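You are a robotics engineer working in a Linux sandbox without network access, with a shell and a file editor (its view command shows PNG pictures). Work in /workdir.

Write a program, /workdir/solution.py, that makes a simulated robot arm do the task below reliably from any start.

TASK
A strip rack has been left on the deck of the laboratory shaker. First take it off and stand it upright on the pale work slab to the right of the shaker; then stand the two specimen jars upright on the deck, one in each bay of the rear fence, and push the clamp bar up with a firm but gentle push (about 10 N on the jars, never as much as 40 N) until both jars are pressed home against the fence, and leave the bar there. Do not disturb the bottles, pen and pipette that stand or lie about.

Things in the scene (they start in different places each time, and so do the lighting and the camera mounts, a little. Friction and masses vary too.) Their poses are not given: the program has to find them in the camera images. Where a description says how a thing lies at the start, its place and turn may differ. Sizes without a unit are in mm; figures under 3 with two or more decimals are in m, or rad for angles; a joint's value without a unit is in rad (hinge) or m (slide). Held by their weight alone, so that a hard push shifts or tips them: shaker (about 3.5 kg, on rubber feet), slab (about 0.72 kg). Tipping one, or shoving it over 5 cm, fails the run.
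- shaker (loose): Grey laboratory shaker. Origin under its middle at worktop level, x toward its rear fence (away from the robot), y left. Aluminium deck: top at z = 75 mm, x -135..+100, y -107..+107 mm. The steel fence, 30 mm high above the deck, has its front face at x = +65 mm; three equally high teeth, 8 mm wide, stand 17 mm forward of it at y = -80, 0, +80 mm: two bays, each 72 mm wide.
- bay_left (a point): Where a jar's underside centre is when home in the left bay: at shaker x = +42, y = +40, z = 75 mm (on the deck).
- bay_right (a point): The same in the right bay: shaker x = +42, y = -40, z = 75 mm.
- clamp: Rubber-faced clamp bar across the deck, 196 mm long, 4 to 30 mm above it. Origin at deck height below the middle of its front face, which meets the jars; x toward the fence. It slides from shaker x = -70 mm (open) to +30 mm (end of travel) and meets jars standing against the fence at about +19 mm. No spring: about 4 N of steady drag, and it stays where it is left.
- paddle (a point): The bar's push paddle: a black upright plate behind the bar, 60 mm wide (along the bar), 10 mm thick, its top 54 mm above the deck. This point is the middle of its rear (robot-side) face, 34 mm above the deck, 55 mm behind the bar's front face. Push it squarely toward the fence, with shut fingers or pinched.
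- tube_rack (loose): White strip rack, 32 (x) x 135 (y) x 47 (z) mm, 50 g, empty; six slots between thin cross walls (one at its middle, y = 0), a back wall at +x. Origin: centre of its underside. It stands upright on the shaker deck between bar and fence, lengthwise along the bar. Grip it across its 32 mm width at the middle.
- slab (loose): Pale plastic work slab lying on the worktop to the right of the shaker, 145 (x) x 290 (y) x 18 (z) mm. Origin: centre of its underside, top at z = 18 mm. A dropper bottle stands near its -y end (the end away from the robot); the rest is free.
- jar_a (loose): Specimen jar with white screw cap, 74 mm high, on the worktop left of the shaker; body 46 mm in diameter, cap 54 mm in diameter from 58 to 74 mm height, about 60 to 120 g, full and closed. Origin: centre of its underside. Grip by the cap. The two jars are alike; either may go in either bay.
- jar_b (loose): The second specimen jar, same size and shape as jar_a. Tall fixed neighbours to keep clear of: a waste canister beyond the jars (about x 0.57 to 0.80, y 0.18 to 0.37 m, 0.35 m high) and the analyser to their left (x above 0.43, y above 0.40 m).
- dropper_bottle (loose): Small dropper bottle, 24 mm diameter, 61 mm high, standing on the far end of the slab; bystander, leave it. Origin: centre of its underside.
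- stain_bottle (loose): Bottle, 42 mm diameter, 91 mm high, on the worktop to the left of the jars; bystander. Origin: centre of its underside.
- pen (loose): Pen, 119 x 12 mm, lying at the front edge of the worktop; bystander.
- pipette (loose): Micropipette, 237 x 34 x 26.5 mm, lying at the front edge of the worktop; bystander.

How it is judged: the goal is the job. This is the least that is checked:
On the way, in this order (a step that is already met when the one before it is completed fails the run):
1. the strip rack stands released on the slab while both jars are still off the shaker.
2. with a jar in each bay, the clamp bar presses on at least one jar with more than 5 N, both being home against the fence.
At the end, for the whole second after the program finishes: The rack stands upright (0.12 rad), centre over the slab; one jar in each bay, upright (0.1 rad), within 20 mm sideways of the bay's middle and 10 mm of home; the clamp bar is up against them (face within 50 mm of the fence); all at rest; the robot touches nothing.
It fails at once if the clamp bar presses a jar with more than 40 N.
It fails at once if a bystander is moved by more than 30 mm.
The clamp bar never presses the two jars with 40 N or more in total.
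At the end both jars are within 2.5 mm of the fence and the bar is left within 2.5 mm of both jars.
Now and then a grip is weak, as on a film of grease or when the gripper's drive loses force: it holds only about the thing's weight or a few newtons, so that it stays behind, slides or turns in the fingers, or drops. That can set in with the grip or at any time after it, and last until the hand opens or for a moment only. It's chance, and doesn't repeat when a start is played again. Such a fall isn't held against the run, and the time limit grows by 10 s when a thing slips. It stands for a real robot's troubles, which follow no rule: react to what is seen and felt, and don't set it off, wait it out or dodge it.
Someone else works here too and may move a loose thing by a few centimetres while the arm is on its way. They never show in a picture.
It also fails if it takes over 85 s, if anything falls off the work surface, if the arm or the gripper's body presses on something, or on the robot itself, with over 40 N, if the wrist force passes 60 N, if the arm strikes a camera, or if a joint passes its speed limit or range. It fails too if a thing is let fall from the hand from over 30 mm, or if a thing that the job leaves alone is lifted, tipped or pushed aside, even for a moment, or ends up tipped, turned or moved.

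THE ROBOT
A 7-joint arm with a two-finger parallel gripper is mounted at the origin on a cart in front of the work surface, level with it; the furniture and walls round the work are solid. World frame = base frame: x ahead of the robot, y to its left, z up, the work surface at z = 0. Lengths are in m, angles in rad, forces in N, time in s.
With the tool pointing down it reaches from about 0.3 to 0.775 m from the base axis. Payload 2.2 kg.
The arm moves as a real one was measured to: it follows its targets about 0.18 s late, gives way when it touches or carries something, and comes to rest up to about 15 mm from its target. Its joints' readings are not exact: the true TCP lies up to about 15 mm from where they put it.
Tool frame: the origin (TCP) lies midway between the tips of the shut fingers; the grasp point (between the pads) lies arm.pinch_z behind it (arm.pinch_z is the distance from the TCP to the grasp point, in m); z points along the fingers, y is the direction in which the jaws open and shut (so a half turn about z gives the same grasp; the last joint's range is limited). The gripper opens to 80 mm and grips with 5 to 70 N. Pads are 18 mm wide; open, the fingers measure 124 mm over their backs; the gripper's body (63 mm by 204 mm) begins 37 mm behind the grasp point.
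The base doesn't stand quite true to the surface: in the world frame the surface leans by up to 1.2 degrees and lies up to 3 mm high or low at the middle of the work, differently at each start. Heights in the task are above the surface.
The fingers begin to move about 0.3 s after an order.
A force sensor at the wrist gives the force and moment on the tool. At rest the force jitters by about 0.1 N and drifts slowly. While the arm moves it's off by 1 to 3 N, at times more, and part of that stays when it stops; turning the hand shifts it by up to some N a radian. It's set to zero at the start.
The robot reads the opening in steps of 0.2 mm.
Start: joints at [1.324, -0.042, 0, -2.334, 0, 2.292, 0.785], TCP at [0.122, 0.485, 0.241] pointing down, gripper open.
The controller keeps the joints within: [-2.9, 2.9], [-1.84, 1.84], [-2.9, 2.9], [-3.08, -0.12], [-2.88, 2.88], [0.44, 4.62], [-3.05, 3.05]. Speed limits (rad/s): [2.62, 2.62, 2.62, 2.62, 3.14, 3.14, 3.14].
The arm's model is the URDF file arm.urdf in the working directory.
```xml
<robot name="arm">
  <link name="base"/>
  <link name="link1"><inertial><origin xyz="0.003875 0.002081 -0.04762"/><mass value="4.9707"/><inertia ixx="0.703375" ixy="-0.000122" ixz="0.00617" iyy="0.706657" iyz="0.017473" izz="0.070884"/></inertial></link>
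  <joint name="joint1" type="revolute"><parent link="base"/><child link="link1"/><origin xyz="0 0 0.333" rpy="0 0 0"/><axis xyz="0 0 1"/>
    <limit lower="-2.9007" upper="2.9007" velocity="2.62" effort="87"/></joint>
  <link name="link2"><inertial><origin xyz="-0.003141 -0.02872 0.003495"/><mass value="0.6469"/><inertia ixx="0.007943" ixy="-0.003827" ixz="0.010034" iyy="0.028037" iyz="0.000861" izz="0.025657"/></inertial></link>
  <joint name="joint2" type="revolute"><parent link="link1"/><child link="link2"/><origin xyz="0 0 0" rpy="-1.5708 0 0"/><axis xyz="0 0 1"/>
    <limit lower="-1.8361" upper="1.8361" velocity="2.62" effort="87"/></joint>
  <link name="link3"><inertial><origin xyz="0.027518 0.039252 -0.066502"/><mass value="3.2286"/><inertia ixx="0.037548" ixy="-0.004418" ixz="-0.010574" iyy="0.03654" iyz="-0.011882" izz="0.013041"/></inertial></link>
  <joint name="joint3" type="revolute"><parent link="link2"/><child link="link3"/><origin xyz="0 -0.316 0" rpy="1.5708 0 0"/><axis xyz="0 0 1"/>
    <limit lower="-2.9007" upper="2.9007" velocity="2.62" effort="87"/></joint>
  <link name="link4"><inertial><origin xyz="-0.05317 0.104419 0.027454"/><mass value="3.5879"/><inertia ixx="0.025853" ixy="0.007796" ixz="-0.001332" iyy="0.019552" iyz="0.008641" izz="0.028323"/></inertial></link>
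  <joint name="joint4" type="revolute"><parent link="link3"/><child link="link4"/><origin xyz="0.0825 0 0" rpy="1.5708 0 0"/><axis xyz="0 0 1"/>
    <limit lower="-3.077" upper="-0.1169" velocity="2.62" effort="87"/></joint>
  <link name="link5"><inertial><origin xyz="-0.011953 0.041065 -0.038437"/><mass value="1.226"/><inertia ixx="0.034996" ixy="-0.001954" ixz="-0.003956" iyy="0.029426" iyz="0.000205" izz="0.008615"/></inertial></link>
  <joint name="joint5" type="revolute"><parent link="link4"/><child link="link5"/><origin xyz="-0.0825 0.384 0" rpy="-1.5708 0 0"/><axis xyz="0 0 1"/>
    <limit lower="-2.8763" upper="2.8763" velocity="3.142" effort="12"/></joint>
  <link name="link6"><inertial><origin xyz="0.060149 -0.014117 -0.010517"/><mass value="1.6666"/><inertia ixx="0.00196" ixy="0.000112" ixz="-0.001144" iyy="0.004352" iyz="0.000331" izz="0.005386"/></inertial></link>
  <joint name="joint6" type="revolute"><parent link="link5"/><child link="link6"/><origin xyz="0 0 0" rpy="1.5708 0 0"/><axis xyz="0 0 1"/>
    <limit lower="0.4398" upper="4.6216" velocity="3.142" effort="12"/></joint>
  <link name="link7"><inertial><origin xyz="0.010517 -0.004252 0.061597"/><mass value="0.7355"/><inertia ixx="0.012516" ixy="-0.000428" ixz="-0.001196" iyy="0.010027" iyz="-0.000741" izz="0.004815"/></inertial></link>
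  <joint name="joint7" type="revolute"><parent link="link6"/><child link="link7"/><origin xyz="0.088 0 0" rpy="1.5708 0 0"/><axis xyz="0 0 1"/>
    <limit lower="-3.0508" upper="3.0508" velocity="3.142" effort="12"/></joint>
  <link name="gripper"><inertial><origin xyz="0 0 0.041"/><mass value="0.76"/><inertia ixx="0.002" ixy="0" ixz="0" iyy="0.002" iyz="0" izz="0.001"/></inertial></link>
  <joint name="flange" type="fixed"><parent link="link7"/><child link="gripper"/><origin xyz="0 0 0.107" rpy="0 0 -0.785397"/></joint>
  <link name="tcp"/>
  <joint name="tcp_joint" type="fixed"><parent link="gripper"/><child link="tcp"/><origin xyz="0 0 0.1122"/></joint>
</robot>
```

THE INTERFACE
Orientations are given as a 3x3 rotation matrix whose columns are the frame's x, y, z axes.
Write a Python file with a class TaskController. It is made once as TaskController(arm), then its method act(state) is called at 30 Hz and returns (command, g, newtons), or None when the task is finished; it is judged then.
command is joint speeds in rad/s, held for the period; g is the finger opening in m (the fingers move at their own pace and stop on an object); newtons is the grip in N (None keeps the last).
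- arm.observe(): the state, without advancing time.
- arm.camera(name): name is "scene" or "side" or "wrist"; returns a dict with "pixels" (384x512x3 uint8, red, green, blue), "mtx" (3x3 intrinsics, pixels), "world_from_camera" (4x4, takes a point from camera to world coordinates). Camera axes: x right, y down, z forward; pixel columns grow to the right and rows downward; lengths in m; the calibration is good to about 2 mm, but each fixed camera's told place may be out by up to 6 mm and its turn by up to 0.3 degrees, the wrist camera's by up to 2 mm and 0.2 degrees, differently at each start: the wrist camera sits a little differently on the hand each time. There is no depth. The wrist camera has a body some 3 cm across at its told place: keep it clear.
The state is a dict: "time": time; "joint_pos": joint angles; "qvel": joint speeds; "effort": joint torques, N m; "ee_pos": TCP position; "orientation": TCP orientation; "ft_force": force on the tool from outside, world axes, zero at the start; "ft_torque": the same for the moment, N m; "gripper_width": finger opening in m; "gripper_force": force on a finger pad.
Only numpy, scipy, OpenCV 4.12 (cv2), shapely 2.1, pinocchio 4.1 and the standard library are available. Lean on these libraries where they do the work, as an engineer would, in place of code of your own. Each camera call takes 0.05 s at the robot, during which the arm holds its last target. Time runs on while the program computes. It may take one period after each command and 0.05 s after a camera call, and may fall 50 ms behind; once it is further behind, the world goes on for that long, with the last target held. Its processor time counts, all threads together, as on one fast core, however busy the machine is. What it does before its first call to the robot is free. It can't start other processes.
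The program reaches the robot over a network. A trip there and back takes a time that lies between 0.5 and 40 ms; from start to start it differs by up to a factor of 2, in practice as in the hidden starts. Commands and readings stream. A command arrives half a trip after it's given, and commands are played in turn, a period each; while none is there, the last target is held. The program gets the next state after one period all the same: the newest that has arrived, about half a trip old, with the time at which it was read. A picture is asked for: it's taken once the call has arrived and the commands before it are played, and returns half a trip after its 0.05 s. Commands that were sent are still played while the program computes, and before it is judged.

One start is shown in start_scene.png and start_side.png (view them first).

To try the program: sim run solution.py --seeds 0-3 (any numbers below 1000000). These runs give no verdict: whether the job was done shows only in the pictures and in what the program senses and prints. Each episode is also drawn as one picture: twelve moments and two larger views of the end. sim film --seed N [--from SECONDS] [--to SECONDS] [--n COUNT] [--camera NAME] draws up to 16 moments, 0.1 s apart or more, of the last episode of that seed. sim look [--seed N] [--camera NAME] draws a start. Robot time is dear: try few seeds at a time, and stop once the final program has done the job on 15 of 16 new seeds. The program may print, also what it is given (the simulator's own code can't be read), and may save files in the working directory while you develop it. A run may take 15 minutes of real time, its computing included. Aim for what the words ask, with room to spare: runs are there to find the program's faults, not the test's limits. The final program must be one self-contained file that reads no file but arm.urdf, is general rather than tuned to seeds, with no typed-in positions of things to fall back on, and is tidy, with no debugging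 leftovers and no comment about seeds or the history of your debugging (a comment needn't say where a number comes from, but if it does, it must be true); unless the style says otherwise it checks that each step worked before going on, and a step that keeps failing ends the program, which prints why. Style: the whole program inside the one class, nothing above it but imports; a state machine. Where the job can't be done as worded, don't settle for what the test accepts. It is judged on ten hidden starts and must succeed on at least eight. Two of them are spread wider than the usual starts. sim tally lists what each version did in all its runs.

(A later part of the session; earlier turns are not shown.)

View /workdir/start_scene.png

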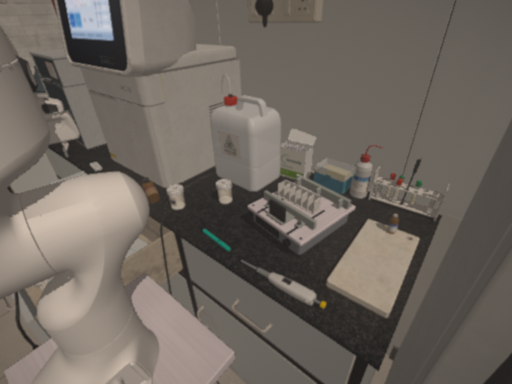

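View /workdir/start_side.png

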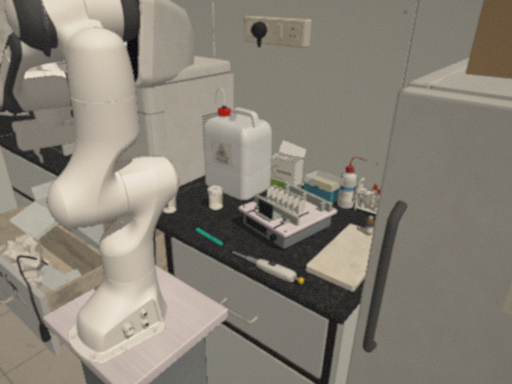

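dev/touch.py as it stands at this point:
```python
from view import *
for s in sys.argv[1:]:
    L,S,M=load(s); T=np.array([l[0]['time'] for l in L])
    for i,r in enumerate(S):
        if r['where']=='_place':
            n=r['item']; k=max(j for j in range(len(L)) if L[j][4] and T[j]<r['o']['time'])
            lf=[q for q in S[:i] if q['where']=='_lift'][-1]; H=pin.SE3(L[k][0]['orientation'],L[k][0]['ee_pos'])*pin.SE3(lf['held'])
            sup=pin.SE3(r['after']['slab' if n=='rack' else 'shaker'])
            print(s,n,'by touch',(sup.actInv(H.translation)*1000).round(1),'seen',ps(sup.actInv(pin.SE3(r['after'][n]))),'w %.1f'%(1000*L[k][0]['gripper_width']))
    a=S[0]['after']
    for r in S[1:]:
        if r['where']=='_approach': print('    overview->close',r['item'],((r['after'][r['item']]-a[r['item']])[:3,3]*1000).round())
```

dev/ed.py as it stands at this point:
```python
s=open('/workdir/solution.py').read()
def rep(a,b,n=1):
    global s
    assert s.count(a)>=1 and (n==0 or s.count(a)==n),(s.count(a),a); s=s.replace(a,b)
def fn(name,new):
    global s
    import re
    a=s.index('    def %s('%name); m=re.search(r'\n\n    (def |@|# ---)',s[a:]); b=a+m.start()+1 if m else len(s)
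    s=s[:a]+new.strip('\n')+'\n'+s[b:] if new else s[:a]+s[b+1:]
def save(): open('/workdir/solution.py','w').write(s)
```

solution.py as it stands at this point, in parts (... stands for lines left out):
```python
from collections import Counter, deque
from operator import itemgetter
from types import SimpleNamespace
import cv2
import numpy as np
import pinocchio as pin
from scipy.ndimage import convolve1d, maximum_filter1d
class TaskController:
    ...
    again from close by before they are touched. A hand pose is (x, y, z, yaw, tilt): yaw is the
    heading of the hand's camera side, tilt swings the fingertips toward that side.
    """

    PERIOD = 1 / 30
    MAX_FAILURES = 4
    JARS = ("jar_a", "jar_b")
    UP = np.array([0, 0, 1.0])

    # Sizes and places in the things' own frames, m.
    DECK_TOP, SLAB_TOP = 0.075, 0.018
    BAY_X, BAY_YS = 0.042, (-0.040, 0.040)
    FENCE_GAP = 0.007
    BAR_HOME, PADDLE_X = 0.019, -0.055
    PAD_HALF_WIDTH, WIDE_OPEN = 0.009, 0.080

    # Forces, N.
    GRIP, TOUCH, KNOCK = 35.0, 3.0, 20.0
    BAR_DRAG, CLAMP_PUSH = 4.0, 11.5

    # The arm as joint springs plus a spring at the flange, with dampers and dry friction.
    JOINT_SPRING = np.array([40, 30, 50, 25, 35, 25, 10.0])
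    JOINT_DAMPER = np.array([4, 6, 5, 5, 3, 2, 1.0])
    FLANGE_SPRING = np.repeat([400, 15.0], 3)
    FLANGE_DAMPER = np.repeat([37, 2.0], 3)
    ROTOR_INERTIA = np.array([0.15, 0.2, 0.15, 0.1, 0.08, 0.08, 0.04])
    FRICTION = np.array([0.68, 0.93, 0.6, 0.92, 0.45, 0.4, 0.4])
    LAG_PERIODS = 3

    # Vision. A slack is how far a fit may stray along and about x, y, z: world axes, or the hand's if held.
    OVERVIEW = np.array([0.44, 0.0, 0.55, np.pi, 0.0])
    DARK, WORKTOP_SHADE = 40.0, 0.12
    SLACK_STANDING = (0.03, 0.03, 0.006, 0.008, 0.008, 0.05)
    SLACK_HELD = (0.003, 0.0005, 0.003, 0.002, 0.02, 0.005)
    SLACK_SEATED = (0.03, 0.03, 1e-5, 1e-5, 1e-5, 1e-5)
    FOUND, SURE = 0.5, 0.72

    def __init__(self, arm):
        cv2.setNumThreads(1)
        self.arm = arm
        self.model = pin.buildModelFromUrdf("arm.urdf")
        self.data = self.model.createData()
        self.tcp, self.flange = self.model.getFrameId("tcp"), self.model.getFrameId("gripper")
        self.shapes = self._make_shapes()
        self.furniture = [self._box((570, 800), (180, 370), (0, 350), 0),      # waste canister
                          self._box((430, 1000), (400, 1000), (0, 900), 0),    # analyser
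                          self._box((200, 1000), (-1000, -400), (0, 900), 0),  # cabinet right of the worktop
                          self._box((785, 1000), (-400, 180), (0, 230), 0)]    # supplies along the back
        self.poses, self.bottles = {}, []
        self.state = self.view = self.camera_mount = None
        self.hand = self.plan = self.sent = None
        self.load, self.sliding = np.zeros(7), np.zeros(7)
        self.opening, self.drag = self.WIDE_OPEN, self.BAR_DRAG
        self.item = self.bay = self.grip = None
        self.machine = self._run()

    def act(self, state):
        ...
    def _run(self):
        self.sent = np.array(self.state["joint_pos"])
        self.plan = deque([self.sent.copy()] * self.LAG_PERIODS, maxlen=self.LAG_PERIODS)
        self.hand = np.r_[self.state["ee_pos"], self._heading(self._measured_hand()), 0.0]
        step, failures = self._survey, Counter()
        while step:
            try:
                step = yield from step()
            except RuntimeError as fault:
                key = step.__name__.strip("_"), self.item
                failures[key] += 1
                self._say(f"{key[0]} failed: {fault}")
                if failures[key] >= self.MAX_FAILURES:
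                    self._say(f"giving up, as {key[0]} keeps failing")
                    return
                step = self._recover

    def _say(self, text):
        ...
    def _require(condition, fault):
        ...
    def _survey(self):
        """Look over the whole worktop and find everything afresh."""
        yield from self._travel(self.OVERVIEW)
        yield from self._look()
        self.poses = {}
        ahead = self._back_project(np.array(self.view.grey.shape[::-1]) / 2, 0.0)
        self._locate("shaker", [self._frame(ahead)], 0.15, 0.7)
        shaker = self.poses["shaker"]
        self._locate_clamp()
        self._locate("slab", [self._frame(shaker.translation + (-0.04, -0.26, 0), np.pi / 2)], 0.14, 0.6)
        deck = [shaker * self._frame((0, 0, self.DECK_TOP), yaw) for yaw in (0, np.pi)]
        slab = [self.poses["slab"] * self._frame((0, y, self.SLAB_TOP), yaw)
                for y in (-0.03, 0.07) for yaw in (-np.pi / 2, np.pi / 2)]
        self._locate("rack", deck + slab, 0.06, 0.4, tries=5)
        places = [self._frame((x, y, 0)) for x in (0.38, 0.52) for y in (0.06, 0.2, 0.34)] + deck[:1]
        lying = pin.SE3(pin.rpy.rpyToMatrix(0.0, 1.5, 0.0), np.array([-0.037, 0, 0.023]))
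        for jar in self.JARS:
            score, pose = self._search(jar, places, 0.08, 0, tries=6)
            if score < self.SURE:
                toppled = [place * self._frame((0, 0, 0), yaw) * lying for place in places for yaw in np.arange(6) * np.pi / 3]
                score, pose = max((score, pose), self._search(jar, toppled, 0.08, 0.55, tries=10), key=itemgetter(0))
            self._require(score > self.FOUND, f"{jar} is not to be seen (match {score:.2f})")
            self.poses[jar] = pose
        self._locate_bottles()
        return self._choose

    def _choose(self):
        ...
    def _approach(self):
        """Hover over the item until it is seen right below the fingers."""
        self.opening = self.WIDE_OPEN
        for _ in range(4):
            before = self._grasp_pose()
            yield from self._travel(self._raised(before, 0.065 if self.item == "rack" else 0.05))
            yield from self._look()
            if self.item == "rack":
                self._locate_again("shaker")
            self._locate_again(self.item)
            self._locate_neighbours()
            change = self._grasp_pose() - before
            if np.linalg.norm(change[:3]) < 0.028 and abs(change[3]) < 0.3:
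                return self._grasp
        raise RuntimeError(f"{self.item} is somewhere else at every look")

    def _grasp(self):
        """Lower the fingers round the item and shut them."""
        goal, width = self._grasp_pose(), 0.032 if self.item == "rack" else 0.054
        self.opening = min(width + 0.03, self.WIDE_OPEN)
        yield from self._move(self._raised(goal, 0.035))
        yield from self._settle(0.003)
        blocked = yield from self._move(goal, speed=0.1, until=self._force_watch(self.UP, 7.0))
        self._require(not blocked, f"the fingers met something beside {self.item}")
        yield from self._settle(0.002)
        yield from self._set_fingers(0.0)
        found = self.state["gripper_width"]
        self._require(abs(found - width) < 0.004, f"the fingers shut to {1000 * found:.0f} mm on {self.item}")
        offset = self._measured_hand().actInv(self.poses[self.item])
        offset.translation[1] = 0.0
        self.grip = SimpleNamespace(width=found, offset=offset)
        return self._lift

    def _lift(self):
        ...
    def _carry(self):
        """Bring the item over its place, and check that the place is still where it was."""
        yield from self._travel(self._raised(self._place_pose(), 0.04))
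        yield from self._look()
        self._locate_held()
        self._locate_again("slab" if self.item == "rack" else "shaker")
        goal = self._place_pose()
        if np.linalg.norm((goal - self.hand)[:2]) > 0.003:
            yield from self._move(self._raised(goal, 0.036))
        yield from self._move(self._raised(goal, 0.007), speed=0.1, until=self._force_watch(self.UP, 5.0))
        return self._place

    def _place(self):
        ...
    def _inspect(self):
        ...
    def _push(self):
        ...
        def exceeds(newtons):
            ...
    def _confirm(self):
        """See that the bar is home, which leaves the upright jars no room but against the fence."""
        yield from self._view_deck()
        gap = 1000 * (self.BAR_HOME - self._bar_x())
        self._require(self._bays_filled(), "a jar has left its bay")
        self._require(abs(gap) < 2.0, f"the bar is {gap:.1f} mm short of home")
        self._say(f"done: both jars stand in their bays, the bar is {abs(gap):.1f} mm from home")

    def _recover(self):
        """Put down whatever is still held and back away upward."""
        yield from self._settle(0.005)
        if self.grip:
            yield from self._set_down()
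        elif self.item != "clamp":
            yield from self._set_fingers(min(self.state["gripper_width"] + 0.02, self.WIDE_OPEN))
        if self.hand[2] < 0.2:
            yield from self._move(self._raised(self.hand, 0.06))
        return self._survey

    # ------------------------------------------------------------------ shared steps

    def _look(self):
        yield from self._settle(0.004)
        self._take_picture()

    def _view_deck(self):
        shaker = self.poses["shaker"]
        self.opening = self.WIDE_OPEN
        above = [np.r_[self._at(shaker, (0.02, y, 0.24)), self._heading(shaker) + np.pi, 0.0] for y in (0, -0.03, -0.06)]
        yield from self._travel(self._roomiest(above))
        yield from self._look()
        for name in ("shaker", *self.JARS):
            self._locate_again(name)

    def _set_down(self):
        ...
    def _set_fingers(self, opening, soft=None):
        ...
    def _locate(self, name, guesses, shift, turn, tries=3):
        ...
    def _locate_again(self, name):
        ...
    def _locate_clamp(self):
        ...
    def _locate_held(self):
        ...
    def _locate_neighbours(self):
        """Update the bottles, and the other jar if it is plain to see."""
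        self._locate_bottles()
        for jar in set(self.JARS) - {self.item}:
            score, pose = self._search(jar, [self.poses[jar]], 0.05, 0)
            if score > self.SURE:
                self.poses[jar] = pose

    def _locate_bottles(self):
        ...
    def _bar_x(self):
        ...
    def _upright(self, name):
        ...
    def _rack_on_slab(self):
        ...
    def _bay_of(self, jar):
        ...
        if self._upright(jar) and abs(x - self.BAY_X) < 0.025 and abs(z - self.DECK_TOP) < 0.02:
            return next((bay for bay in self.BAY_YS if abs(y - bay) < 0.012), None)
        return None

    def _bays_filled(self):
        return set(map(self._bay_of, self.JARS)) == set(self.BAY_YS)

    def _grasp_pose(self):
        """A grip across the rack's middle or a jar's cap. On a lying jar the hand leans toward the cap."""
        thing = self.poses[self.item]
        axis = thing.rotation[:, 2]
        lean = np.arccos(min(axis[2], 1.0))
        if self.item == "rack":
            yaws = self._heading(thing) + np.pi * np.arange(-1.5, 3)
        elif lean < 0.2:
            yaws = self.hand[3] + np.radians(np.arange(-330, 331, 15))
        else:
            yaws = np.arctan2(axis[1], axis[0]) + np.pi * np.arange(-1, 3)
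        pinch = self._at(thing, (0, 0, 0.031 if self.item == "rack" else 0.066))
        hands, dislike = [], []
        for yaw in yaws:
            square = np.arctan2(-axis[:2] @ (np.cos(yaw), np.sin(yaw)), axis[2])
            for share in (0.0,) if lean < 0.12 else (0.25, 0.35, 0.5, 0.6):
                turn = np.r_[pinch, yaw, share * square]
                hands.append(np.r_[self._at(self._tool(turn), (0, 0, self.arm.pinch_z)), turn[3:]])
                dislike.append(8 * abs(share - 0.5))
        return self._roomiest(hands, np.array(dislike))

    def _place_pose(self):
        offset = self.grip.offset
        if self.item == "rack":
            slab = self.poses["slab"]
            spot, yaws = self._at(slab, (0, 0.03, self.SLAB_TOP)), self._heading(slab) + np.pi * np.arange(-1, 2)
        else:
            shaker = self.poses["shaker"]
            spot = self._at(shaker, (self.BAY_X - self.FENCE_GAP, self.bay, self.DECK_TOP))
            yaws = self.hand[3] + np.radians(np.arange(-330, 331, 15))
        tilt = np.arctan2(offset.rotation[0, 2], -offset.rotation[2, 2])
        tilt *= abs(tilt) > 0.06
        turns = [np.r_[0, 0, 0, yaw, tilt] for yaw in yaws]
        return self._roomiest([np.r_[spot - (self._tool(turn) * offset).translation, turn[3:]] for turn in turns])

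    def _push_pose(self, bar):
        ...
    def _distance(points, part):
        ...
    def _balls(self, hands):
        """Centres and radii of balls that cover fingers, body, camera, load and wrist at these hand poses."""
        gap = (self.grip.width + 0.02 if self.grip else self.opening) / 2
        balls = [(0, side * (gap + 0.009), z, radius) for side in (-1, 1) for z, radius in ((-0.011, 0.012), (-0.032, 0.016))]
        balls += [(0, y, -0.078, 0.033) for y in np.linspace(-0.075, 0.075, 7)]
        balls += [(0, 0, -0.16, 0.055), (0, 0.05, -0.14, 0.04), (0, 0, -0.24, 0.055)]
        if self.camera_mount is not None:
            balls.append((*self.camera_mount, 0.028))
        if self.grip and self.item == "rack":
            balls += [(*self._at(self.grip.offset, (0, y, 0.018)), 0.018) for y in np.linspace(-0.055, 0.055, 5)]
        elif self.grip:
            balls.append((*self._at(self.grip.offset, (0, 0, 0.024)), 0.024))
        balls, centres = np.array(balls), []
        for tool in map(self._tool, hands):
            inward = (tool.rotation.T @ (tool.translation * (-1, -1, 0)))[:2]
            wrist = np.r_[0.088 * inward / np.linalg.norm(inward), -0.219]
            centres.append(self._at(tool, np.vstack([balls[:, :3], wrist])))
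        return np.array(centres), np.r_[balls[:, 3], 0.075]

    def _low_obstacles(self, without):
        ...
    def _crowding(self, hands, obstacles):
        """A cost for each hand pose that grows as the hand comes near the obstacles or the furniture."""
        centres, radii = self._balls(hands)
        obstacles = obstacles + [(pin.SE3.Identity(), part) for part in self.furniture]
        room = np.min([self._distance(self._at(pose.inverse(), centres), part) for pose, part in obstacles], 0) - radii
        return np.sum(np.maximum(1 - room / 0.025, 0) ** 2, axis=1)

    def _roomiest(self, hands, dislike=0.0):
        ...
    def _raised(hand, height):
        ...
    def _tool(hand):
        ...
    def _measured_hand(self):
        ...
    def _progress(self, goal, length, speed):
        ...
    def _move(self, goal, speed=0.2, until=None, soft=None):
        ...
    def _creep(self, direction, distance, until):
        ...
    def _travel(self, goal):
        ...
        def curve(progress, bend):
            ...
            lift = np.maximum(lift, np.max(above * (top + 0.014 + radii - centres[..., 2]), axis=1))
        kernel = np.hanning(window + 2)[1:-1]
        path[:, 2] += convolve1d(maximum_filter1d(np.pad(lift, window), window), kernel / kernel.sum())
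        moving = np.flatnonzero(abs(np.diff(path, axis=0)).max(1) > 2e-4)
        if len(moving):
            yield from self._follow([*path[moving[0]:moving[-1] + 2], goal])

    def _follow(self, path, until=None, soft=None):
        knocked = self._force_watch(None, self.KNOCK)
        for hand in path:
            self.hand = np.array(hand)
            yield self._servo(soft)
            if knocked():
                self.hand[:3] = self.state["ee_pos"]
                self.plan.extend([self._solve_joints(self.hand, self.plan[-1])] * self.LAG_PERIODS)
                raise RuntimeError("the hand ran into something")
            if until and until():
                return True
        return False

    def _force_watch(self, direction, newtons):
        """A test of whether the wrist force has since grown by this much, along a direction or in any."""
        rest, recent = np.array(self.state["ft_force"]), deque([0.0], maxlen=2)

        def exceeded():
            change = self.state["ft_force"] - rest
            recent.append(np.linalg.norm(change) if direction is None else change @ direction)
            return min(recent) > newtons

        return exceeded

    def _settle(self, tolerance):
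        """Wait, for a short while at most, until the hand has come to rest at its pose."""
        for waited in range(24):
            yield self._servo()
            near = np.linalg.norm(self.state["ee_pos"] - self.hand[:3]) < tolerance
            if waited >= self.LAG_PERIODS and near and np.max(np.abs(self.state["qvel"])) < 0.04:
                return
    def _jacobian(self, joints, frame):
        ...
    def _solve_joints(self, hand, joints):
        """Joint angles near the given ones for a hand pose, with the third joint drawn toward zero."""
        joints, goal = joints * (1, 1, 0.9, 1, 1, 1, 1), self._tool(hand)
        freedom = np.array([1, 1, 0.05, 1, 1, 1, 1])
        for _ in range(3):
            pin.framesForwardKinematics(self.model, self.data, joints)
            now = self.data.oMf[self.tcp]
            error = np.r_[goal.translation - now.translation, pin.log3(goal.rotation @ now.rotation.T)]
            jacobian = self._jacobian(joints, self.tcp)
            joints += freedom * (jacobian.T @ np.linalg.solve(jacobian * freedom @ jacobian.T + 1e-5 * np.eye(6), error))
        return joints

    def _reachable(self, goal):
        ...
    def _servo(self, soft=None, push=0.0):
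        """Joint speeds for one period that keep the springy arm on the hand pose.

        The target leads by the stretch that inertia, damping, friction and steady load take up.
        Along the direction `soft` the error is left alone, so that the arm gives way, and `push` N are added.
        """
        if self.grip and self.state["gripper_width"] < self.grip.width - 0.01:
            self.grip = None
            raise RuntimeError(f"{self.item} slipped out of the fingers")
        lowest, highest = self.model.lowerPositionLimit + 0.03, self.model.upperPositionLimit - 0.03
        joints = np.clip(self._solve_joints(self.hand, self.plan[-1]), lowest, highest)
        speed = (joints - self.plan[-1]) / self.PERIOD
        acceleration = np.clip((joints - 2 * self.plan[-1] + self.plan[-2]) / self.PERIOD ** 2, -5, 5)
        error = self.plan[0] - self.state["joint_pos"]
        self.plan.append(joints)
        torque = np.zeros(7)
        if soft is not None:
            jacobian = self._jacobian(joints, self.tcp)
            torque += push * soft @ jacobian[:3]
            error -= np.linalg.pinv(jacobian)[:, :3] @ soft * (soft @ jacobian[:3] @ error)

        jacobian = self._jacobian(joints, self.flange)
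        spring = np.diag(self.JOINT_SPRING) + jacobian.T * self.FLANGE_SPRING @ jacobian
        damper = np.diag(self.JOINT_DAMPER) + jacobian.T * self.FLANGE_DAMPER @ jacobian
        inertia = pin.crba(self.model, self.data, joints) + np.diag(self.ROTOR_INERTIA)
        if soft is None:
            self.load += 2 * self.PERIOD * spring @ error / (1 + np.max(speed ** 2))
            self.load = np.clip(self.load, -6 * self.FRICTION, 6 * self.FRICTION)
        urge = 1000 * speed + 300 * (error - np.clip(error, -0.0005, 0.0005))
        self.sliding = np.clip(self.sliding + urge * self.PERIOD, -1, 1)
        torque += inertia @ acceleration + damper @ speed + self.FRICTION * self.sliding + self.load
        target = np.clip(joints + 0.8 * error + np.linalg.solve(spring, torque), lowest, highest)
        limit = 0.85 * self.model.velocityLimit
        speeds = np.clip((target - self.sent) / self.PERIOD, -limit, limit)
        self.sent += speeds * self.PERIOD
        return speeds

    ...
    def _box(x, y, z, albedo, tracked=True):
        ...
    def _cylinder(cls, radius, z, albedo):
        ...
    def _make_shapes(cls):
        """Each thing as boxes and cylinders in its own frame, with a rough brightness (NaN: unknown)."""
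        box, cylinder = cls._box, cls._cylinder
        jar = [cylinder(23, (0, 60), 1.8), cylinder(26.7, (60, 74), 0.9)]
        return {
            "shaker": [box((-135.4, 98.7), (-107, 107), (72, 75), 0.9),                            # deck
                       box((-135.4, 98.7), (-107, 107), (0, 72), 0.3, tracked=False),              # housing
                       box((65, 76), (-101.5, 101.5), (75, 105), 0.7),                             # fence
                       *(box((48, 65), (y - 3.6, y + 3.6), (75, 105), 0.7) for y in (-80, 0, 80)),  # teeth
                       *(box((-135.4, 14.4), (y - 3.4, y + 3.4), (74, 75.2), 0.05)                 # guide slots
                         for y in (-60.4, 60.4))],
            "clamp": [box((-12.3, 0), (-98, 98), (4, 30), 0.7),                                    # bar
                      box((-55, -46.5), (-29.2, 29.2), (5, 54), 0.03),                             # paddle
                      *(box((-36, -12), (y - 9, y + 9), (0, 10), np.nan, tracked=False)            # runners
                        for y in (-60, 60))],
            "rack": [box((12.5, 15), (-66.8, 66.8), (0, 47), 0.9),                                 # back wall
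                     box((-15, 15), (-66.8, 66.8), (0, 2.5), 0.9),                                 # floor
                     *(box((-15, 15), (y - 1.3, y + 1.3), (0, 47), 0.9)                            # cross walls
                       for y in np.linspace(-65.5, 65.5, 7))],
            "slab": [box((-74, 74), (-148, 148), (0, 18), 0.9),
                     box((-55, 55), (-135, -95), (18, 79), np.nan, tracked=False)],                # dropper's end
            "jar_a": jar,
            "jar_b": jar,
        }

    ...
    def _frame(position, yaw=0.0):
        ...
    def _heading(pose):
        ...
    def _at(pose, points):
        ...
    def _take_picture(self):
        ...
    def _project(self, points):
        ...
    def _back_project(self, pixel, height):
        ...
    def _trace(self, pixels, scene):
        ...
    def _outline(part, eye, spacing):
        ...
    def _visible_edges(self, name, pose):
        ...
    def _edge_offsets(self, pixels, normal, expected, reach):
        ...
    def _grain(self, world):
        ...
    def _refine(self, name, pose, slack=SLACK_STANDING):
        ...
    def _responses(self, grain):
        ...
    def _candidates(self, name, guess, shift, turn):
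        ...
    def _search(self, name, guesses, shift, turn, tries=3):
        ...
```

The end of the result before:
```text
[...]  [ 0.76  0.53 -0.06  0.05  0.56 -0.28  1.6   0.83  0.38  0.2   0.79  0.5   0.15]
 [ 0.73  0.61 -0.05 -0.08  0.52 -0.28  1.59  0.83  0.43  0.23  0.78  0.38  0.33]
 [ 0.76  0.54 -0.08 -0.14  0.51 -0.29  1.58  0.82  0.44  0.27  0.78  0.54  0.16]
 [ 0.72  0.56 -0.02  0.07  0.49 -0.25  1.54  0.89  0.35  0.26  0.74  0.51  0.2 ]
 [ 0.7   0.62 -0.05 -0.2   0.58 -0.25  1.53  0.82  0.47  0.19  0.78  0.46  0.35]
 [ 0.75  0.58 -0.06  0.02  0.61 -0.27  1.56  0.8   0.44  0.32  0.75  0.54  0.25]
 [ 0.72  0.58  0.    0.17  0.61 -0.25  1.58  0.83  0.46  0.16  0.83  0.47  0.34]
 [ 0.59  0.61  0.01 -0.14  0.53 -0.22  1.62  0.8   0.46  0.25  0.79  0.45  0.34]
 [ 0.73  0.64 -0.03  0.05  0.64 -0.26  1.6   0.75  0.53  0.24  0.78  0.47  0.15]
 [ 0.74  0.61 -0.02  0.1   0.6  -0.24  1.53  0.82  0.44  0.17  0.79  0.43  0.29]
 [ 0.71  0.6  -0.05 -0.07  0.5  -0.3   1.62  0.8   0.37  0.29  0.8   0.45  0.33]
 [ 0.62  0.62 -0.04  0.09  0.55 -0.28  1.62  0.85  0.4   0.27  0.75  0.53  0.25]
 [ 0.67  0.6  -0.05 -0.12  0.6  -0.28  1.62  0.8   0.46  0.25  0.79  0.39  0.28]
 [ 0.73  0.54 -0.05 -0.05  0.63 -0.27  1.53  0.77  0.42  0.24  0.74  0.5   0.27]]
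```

```bash
cd /workdir; f=$(sim film --seed 11 --from 12 --to 35 --n 16 --camera wrist | grep -o '/workdir.*png'); cp $f pics/f.png
```

View /workdir/pics/f.png

View /workdir/pics/film_55_11.png

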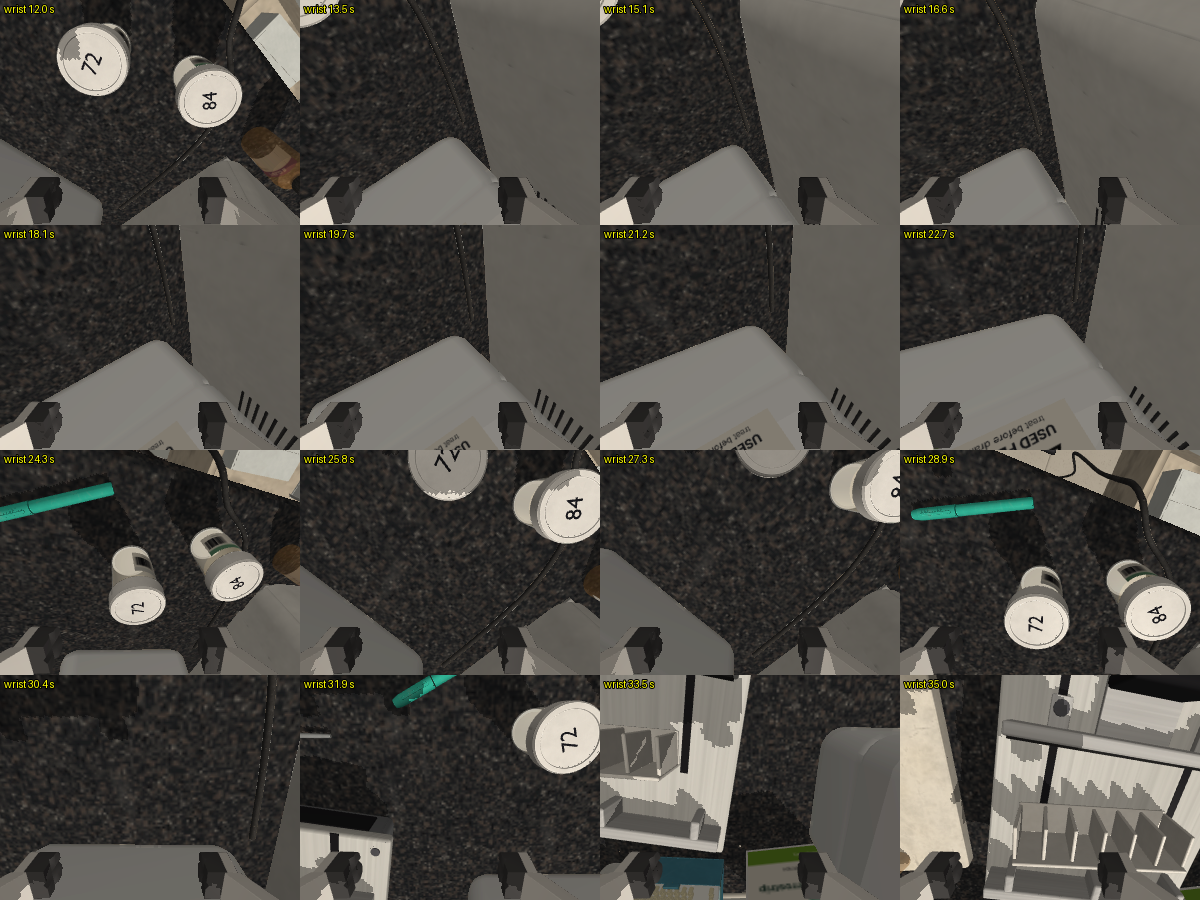

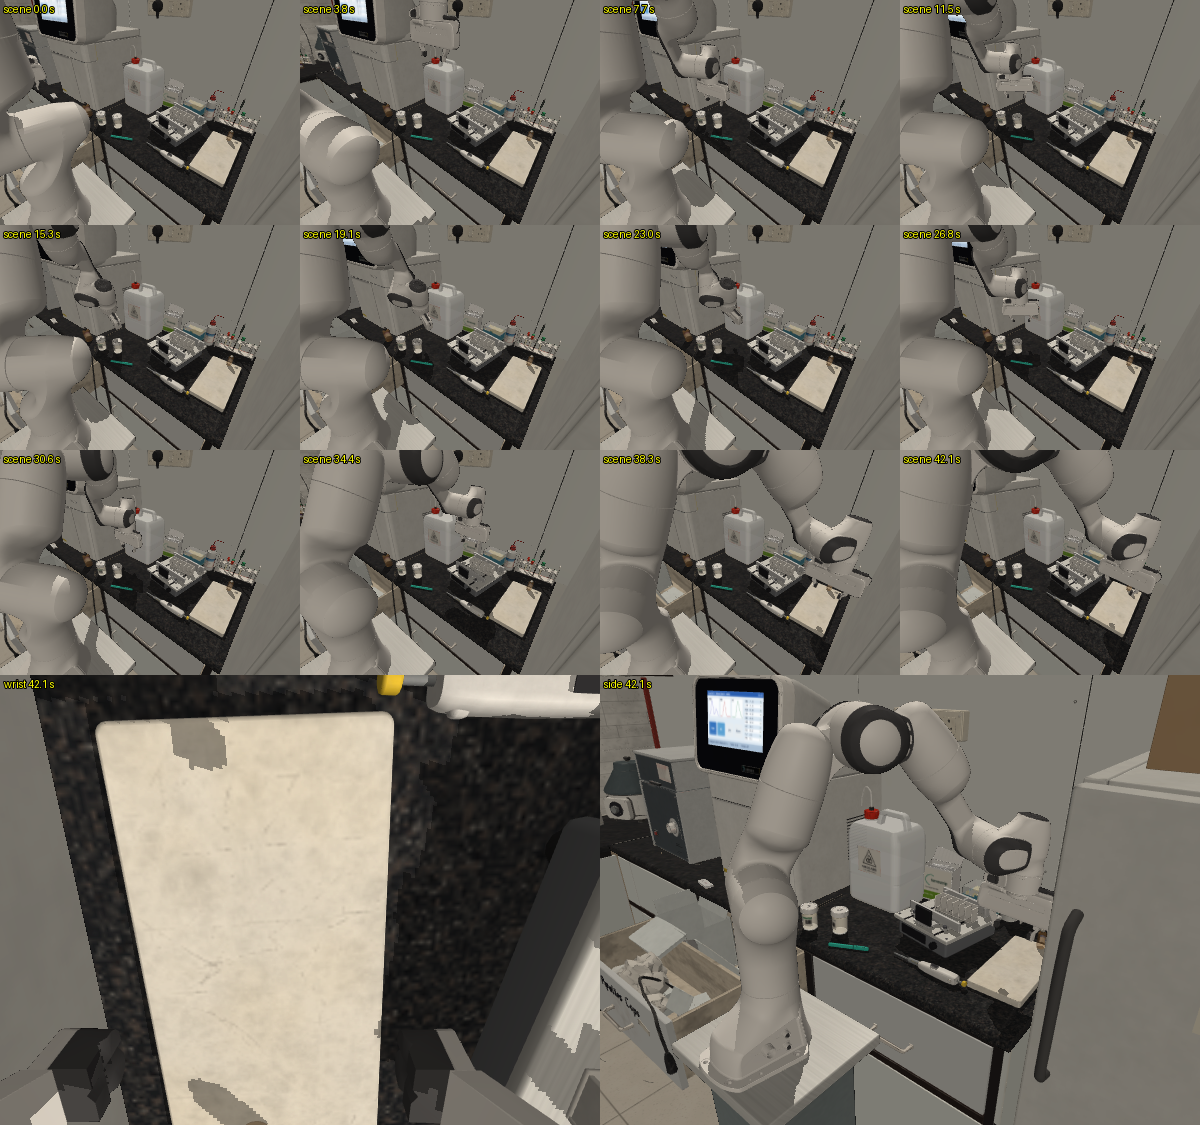

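```bash
cd /workdir/dev; python3 touch.py 5 6 7 8; python3 - <<'E'
import ed
from ed import *
a=ed.s.index('        self.furniture = ['); b=ed.s.index('        self.poses, self.bottles')
ed.s=ed.s[:a]+'''        self.furniture = [self._box((604, 800), (156, 370), (0, 350), 0),      # waste canister
                          self._box((420, 1000), (418, 1000), (0, 900), 0),    # analyser
                          self._box((200, 1000), (-1000, -430), (0, 900), 0),  # cabinet right of the worktop
                          self._box((785, 1000), (-430, 156), (0, 230), 0)]    # supplies along the back
'''+ed.s[b:]
rep("with the third joint drawn toward zero","with the third and fifth drawn toward zero")
rep("joints * (1, 1, 0.9, 1, 1, 1, 1)","joints * (1, 1, 0.9, 1, 0.9, 1, 1)")
rep("np.array([1, 1, 0.05, 1, 1, 1, 1])","np.array([1, 1, 0.1, 1, 0.1, 1, 1])")
rep('''        balls += [(0, y, -0.078, 0.033) for y in np.linspace(-0.075, 0.075, 7)]
        balls += [(0, 0, -0.16, 0.055), (0, 0.05, -0.14, 0.04), (0, 0, -0.24, 0.055)]
''','''        balls += [(0, y, -0.069, 0.027) for y in np.linspace(-0.079, 0.079, 7)]
        balls += [(0, side * 0.075, -0.11, 0.028) for side in (-1, 1)]
        balls += [(0, 0, -0.145, 0.046), (0, 0.055, -0.14, 0.035), (0, 0, -0.2, 0.048), (0, 0, -0.26, 0.05)]
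''')
rep('''            wrist = np.r_[0.088 * inward / np.linalg.norm(inward), -0.219]
''','''            x, y = inward / np.linalg.norm(inward)
            wrist = [(0.088 * x - left * y, 0.088 * y + left * x, -0.219) for left in (0.0, 0.07)]
''')
rep("np.r_[balls[:, 3], 0.075]","np.r_[balls[:, 3], 0.065, 0.06]")
rep("return np.sum(np.maximum(1 - room / 0.025, 0) ** 2, axis=1)","return np.sum(np.maximum(1 - room / 0.025, 0) ** 2 + 2 * np.maximum(1 - room / 0.008, 0) ** 2, axis=1)")
fn('_grasp_pose','''
    def _grasp_pose(self):
        """A grip across the rack's middle or a jar's cap.

        The hand tilts to reach a jar in a corner. On a fallen thing it tilts about half as far as the
        thing does, so that it can stand it up by tilting the other way.
        """
        thing = self.poses[self.item]
        axis, upright = thing.rotation[:, 2], self._upright(self.item)
        if self.item == "rack":
            yaws = self._heading(thing) + np.pi * np.arange(-1.5, 3)
        elif upright:
            yaws = self.ANY_YAW
        else:
            yaws = np.arctan2(axis[1], axis[0]) + np.pi * np.arange(-1, 3)
        pinch = self._at(thing, (0, 0, 0.031 if self.item == "rack" else 0.066))
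        hands, dislike = [], []
        for yaw in yaws:
            half_way = 0.0 if upright else np.arctan2(-axis[:2] @ (np.cos(yaw), np.sin(yaw)), axis[2]) / 2
            for extra in np.linspace(-0.8, 0.8, 9):
                turn = np.r_[pinch, yaw, half_way + extra]
                hands.append(np.r_[self._at(self._tool(turn), (0, 0, self.arm.pinch_z)), turn[3:]])
                dislike.append(10 * abs(extra))
        return self._roomiest(hands, np.array(dislike))
''')
rep("yaws = self.hand[3] + np.radians(np.arange(-330, 331, 15))","yaws = self.ANY_YAW")
rep("    UP = np.array([0, 0, 1.0])\n","    UP = np.array([0, 0, 1.0])\n    ANY_YAW = np.radians(np.arange(-130, 261, 10))\n")
rep("(0.02, y, 0.24)","(-0.025, y, 0.25)")
rep('''            "slab": [box((-74, 74), (-148, 148), (0, 18), 0.9),
''','''            "slab": [box((-73, 73), (-146, 146), (16, 18), 0.9),
                     box((-73, 73), (-146, 146), (0, 16), 0.5, tracked=False),
''')
rep('''box((-12.3, 0), (-98, 98), (4, 30), 0.7),                                    # bar
''','''box((-12.3, -2), (-98, 98), (4, 30), 0.7),                                   # bar
                      box((-2, 0), (-96, 96), (5, 29), 0.03, tracked=False),                       # rubber
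''')
fn('_follow','''
    def _follow(self, path, until=None, soft=None):
        for hand in path:
            self.hand = np.array(hand)
            yield self._servo(soft)
            if until and until():
                return True
        return False

    def _watch(self, free):
        """Fail the step if the load leaves the fingers, or if a hand that should be free meets something."""
        if self.grip and self.state["gripper_width"] < self.grip.width - 0.006:
            self.grip = None
            raise RuntimeError(f"{self.item} slipped out of the fingers")
        force = np.array(self.state["ft_force"])
        held_back = self.state["ee_pos"] - self.trail[-self.LAG_PERIODS][:3]
        hindered = free and (np.linalg.norm(force) > self.KNOCK or np.linalg.norm(held_back) > 0.025)
        self.hindered = self.hindered + 1 if hindered else 0
        if self.hindered == 3:
            away = force if np.linalg.norm(force) > self.KNOCK else held_back
            away /= np.linalg.norm(away)
            centres, radii = self._balls([np.r_[self.state["ee_pos"], self.hand[3:]]])
            outermost = np.argmin(centres[0] @ away - radii)
            self.bumps.append(centres[0, outermost] - (radii[outermost] + 0.01) * away)
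            raise RuntimeError("the hand ran into something")
''')
fn('_force_watch','''
    def _force_watch(self, direction, newtons):
        """A test of whether the wrist force along a direction has since grown by this much."""
        rest, recent = np.array(self.state["ft_force"]), deque([0.0], maxlen=2)

        def exceeded():
            recent.append((self.state["ft_force"] - rest) @ direction)
            return min(recent) > newtons

        return exceeded
''')
rep('''        if self.grip and self.state["gripper_width"] < self.grip.width - 0.01:
            self.grip = None
            raise RuntimeError(f"{self.item} slipped out of the fingers")
''','''        self._watch(free=soft is None)
        self.trail.append(self.hand.copy())
''')
rep("GRIP, TOUCH, KNOCK = 35.0, 3.0, 20.0","GRIP, TOUCH, KNOCK = 35.0, 3.0, 12.0")
rep("self.poses, self.bottles = {}, []","self.poses, self.bottles, self.bumps = {}, [], []")
rep("self.hand = self.plan = self.sent = None","self.hand = self.trail = self.plan = self.sent = None\n        self.hindered = 0")
rep("        step, failures =","        self.trail = deque([self.hand.copy()] * self.LAG_PERIODS, maxlen=60)\n        step, failures =")
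rep('''        obstacles = obstacles + [(pin.SE3.Identity(), part) for part in self.furniture]
''','''        obstacles = obstacles + [(pin.SE3.Identity(), part) for part in self.furniture]
        obstacles += [(self._frame(place), self._cylinder(12, (-12, 12), 0)) for place in self.bumps]
''')
fn('_recover','''
    def _recover(self):
        """Back off from a knock or come to a stop, put down whatever is still held, and rise."""
        if self.hindered:
            behind = [hand for hand in self.trail if np.linalg.norm((hand - self.hand)[:3]) > 0.04]
            yield from self._move(behind[-1] if behind else self.trail[0])
        else:
            yield from self._follow(self.hand + np.outer(np.cumsum(np.linspace(0.9, 0, 7)), self.trail[-1] - self.trail[-2]))
        yield from self._settle(0.005)
        if self.grip:
            yield from self._set_down()
        elif self.item != "clamp":
            yield from self._set_fingers(min(max(self.state["gripper_width"] + 0.025, 0.05), self.WIDE_OPEN))
        if self.hand[2] < 0.16:
            yield from self._move(self._raised(self.hand, 0.05))
        self.opening = self.WIDE_OPEN
        return self._survey
''')
rep('''        self._locate_bottles()
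        return self._choose''','''        self._locate_bottles()
        self.poses = {name: self._frame(self.OVERVIEW_ERROR) * pose for name, pose in self.poses.items()}
        return self._choose''')
rep("    DARK, WORKTOP","    OVERVIEW_ERROR = (-0.007, 0.015, 0.0)  # how much the joint readings displace things between there and close by\n    DARK, WORKTOP")
save()
E
cd ..; cat solution.py > dev/p3.py; cat >> dev/p3.py <<'E'
_B=TaskController
class TaskController(_B):
    def _choose(s):
        R=np.radians; s.opening=0; s.furniture=s.furniture[:3]
        for p,yaw,tilt,d,L in (((.63,.185,.37),180,0,(0,0,-1),.12),((.63,.185,.38),180,0,None,0),((.55,.05,.38),90,0,None,0),((.6,.06,.17),-90,0,None,0),((.665,.07,.135),-90,0,(1,0,0),.07),((.665,-.12,.135),-90,0,(1,0,0),.06)):
            h=np.r_[p,R(yaw),tilt]
            yield from s._move(h,.4); yield from s._settle(.002)
            if d is None: continue
            d=np.array(d,float); w=s._force_watch(-d,2.5)
            hit=yield from s._creep(d,L,w)
            print(p,yaw,tilt,d,hit,(s.state['ee_pos']*1000).round(1),s.state['ft_force'].round(1),s.state['ft_torque'].round(2))
            yield from s._move(h)
E
sim run dev/p3.py --seeds 11
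```

```text
5 rack by touch [-1.2 31.3 20.3] seen [-1.1 30.2 20.3] [ -0.2  -0.5 -89.9] w 30.5
5 jar_a by touch [ 36.  -40.4  74.1] seen [ 37.1 -40.1  73.8] [ 0.4 -0.6  4.6] w 52.3
    overview->close rack [-2. -9. -7.]
    overview->close jar_a [-7. 18.  5.]
    overview->close jar_b [-10.  17.  10.]
    overview->close jar_b [-10.  16.  10.]
    overview->close jar_b [-10.  17.  10.]
    overview->close jar_b [-10.  17.  10.]
6 rack by touch [-2.3 32.  19.1] seen [-1.4 31.5 19.6] [ -1.   -0.3 -89.8] w 30.5
6 jar_a by touch [ 35.  -40.3  74.5] seen [ 36.  -42.1  73.8] [ 2.  -1.7 -4.3] w 52.1
6 jar_b by touch [32.3 42.6 73.9] seen [36.8 40.5 72.6] [  2.1  -0.3 -94.8] w 52.3
    overview->close rack [-4. 10. -9.]
    overview->close jar_a [-8. 19.  7.]
    overview->close jar_b [-10.  20.  12.]
7 rack by touch [-3.9 30.8 19.3] seen [-2.3 30.5 20.2] [-0.1  1.3 90. ] w 30.6
7 jar_b by touch [ 34.  -40.1  73.9] seen [ 35.3 -40.6  73.8] [  0.2   1.3 -10.6] w 52.1
7 jar_a by touch [36.  40.4 72.4] seen [35.6 40.4 74.6] [ 1.8  2.1 19.6] w 52.3
    overview->close rack [-6. 12. -7.]
    overview->close jar_b [-9. 18.  6.]
    overview->close jar_a [-10.  21.   8.]
    overview->close jar_a [-10.  22.   8.]
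8 rack by touch [-2.9 58.3 18.6] seen [-1.4 58.7 19.6] [ -0.6  -0.9 -89.8] w 30.5
8 jar_b by touch [ 34.1 -38.2  75.1] seen [ 37.5 -40.   73.5] [ 0.5 -2.3 -7. ] w 52.8
8 jar_a by touch [35.5 43.2 74. ] seen [34.6 43.1 74.4] [ -1.2   0.6 -97.2] w 52.0
    overview->close rack [-6. 13. -6.]
    overview->close jar_b [-0. 31.  6.]
    overview->close jar_b [ 2. 30.  6.]
    overview->close jar_b [-3. 29.  6.]
    overview->close jar_a [-9. 20.  7.]
    overview->close jar_a [-8. 22.  7.]
seed 11: ran (30.49 s, 0.31 s of it while the program computed)
  peaks (forces smoothed over 0.04 s; joint_speed as a share of its limit): {'wrist_N': 3.45, 'joint_speed': 0.73}
  printed:
    (0.63, 0.185, 0.37) 180 0 [ 0.  0. -1.] True [630.2 185.5 278.6] [-1.4 -0.4  3.7] [-0.21  0.3  -0.01]
    (0.665, 0.07, 0.135) -90 0 [1. 0. 0.] False [733.5  70.9 134.9] [-0.3  0.4 -0.2] [-0.05 -0.07  0.01]
    (0.665, -0.12, 0.135) -90 0 [1. 0. 0.] False [ 723.3 -119.8  134.9] [-0.3  0.4 -0.2] [-0.06 -0.06  0.  ]
seed 11 drawn, picture: /workdir/pics/film_56_11.png
1 run
```

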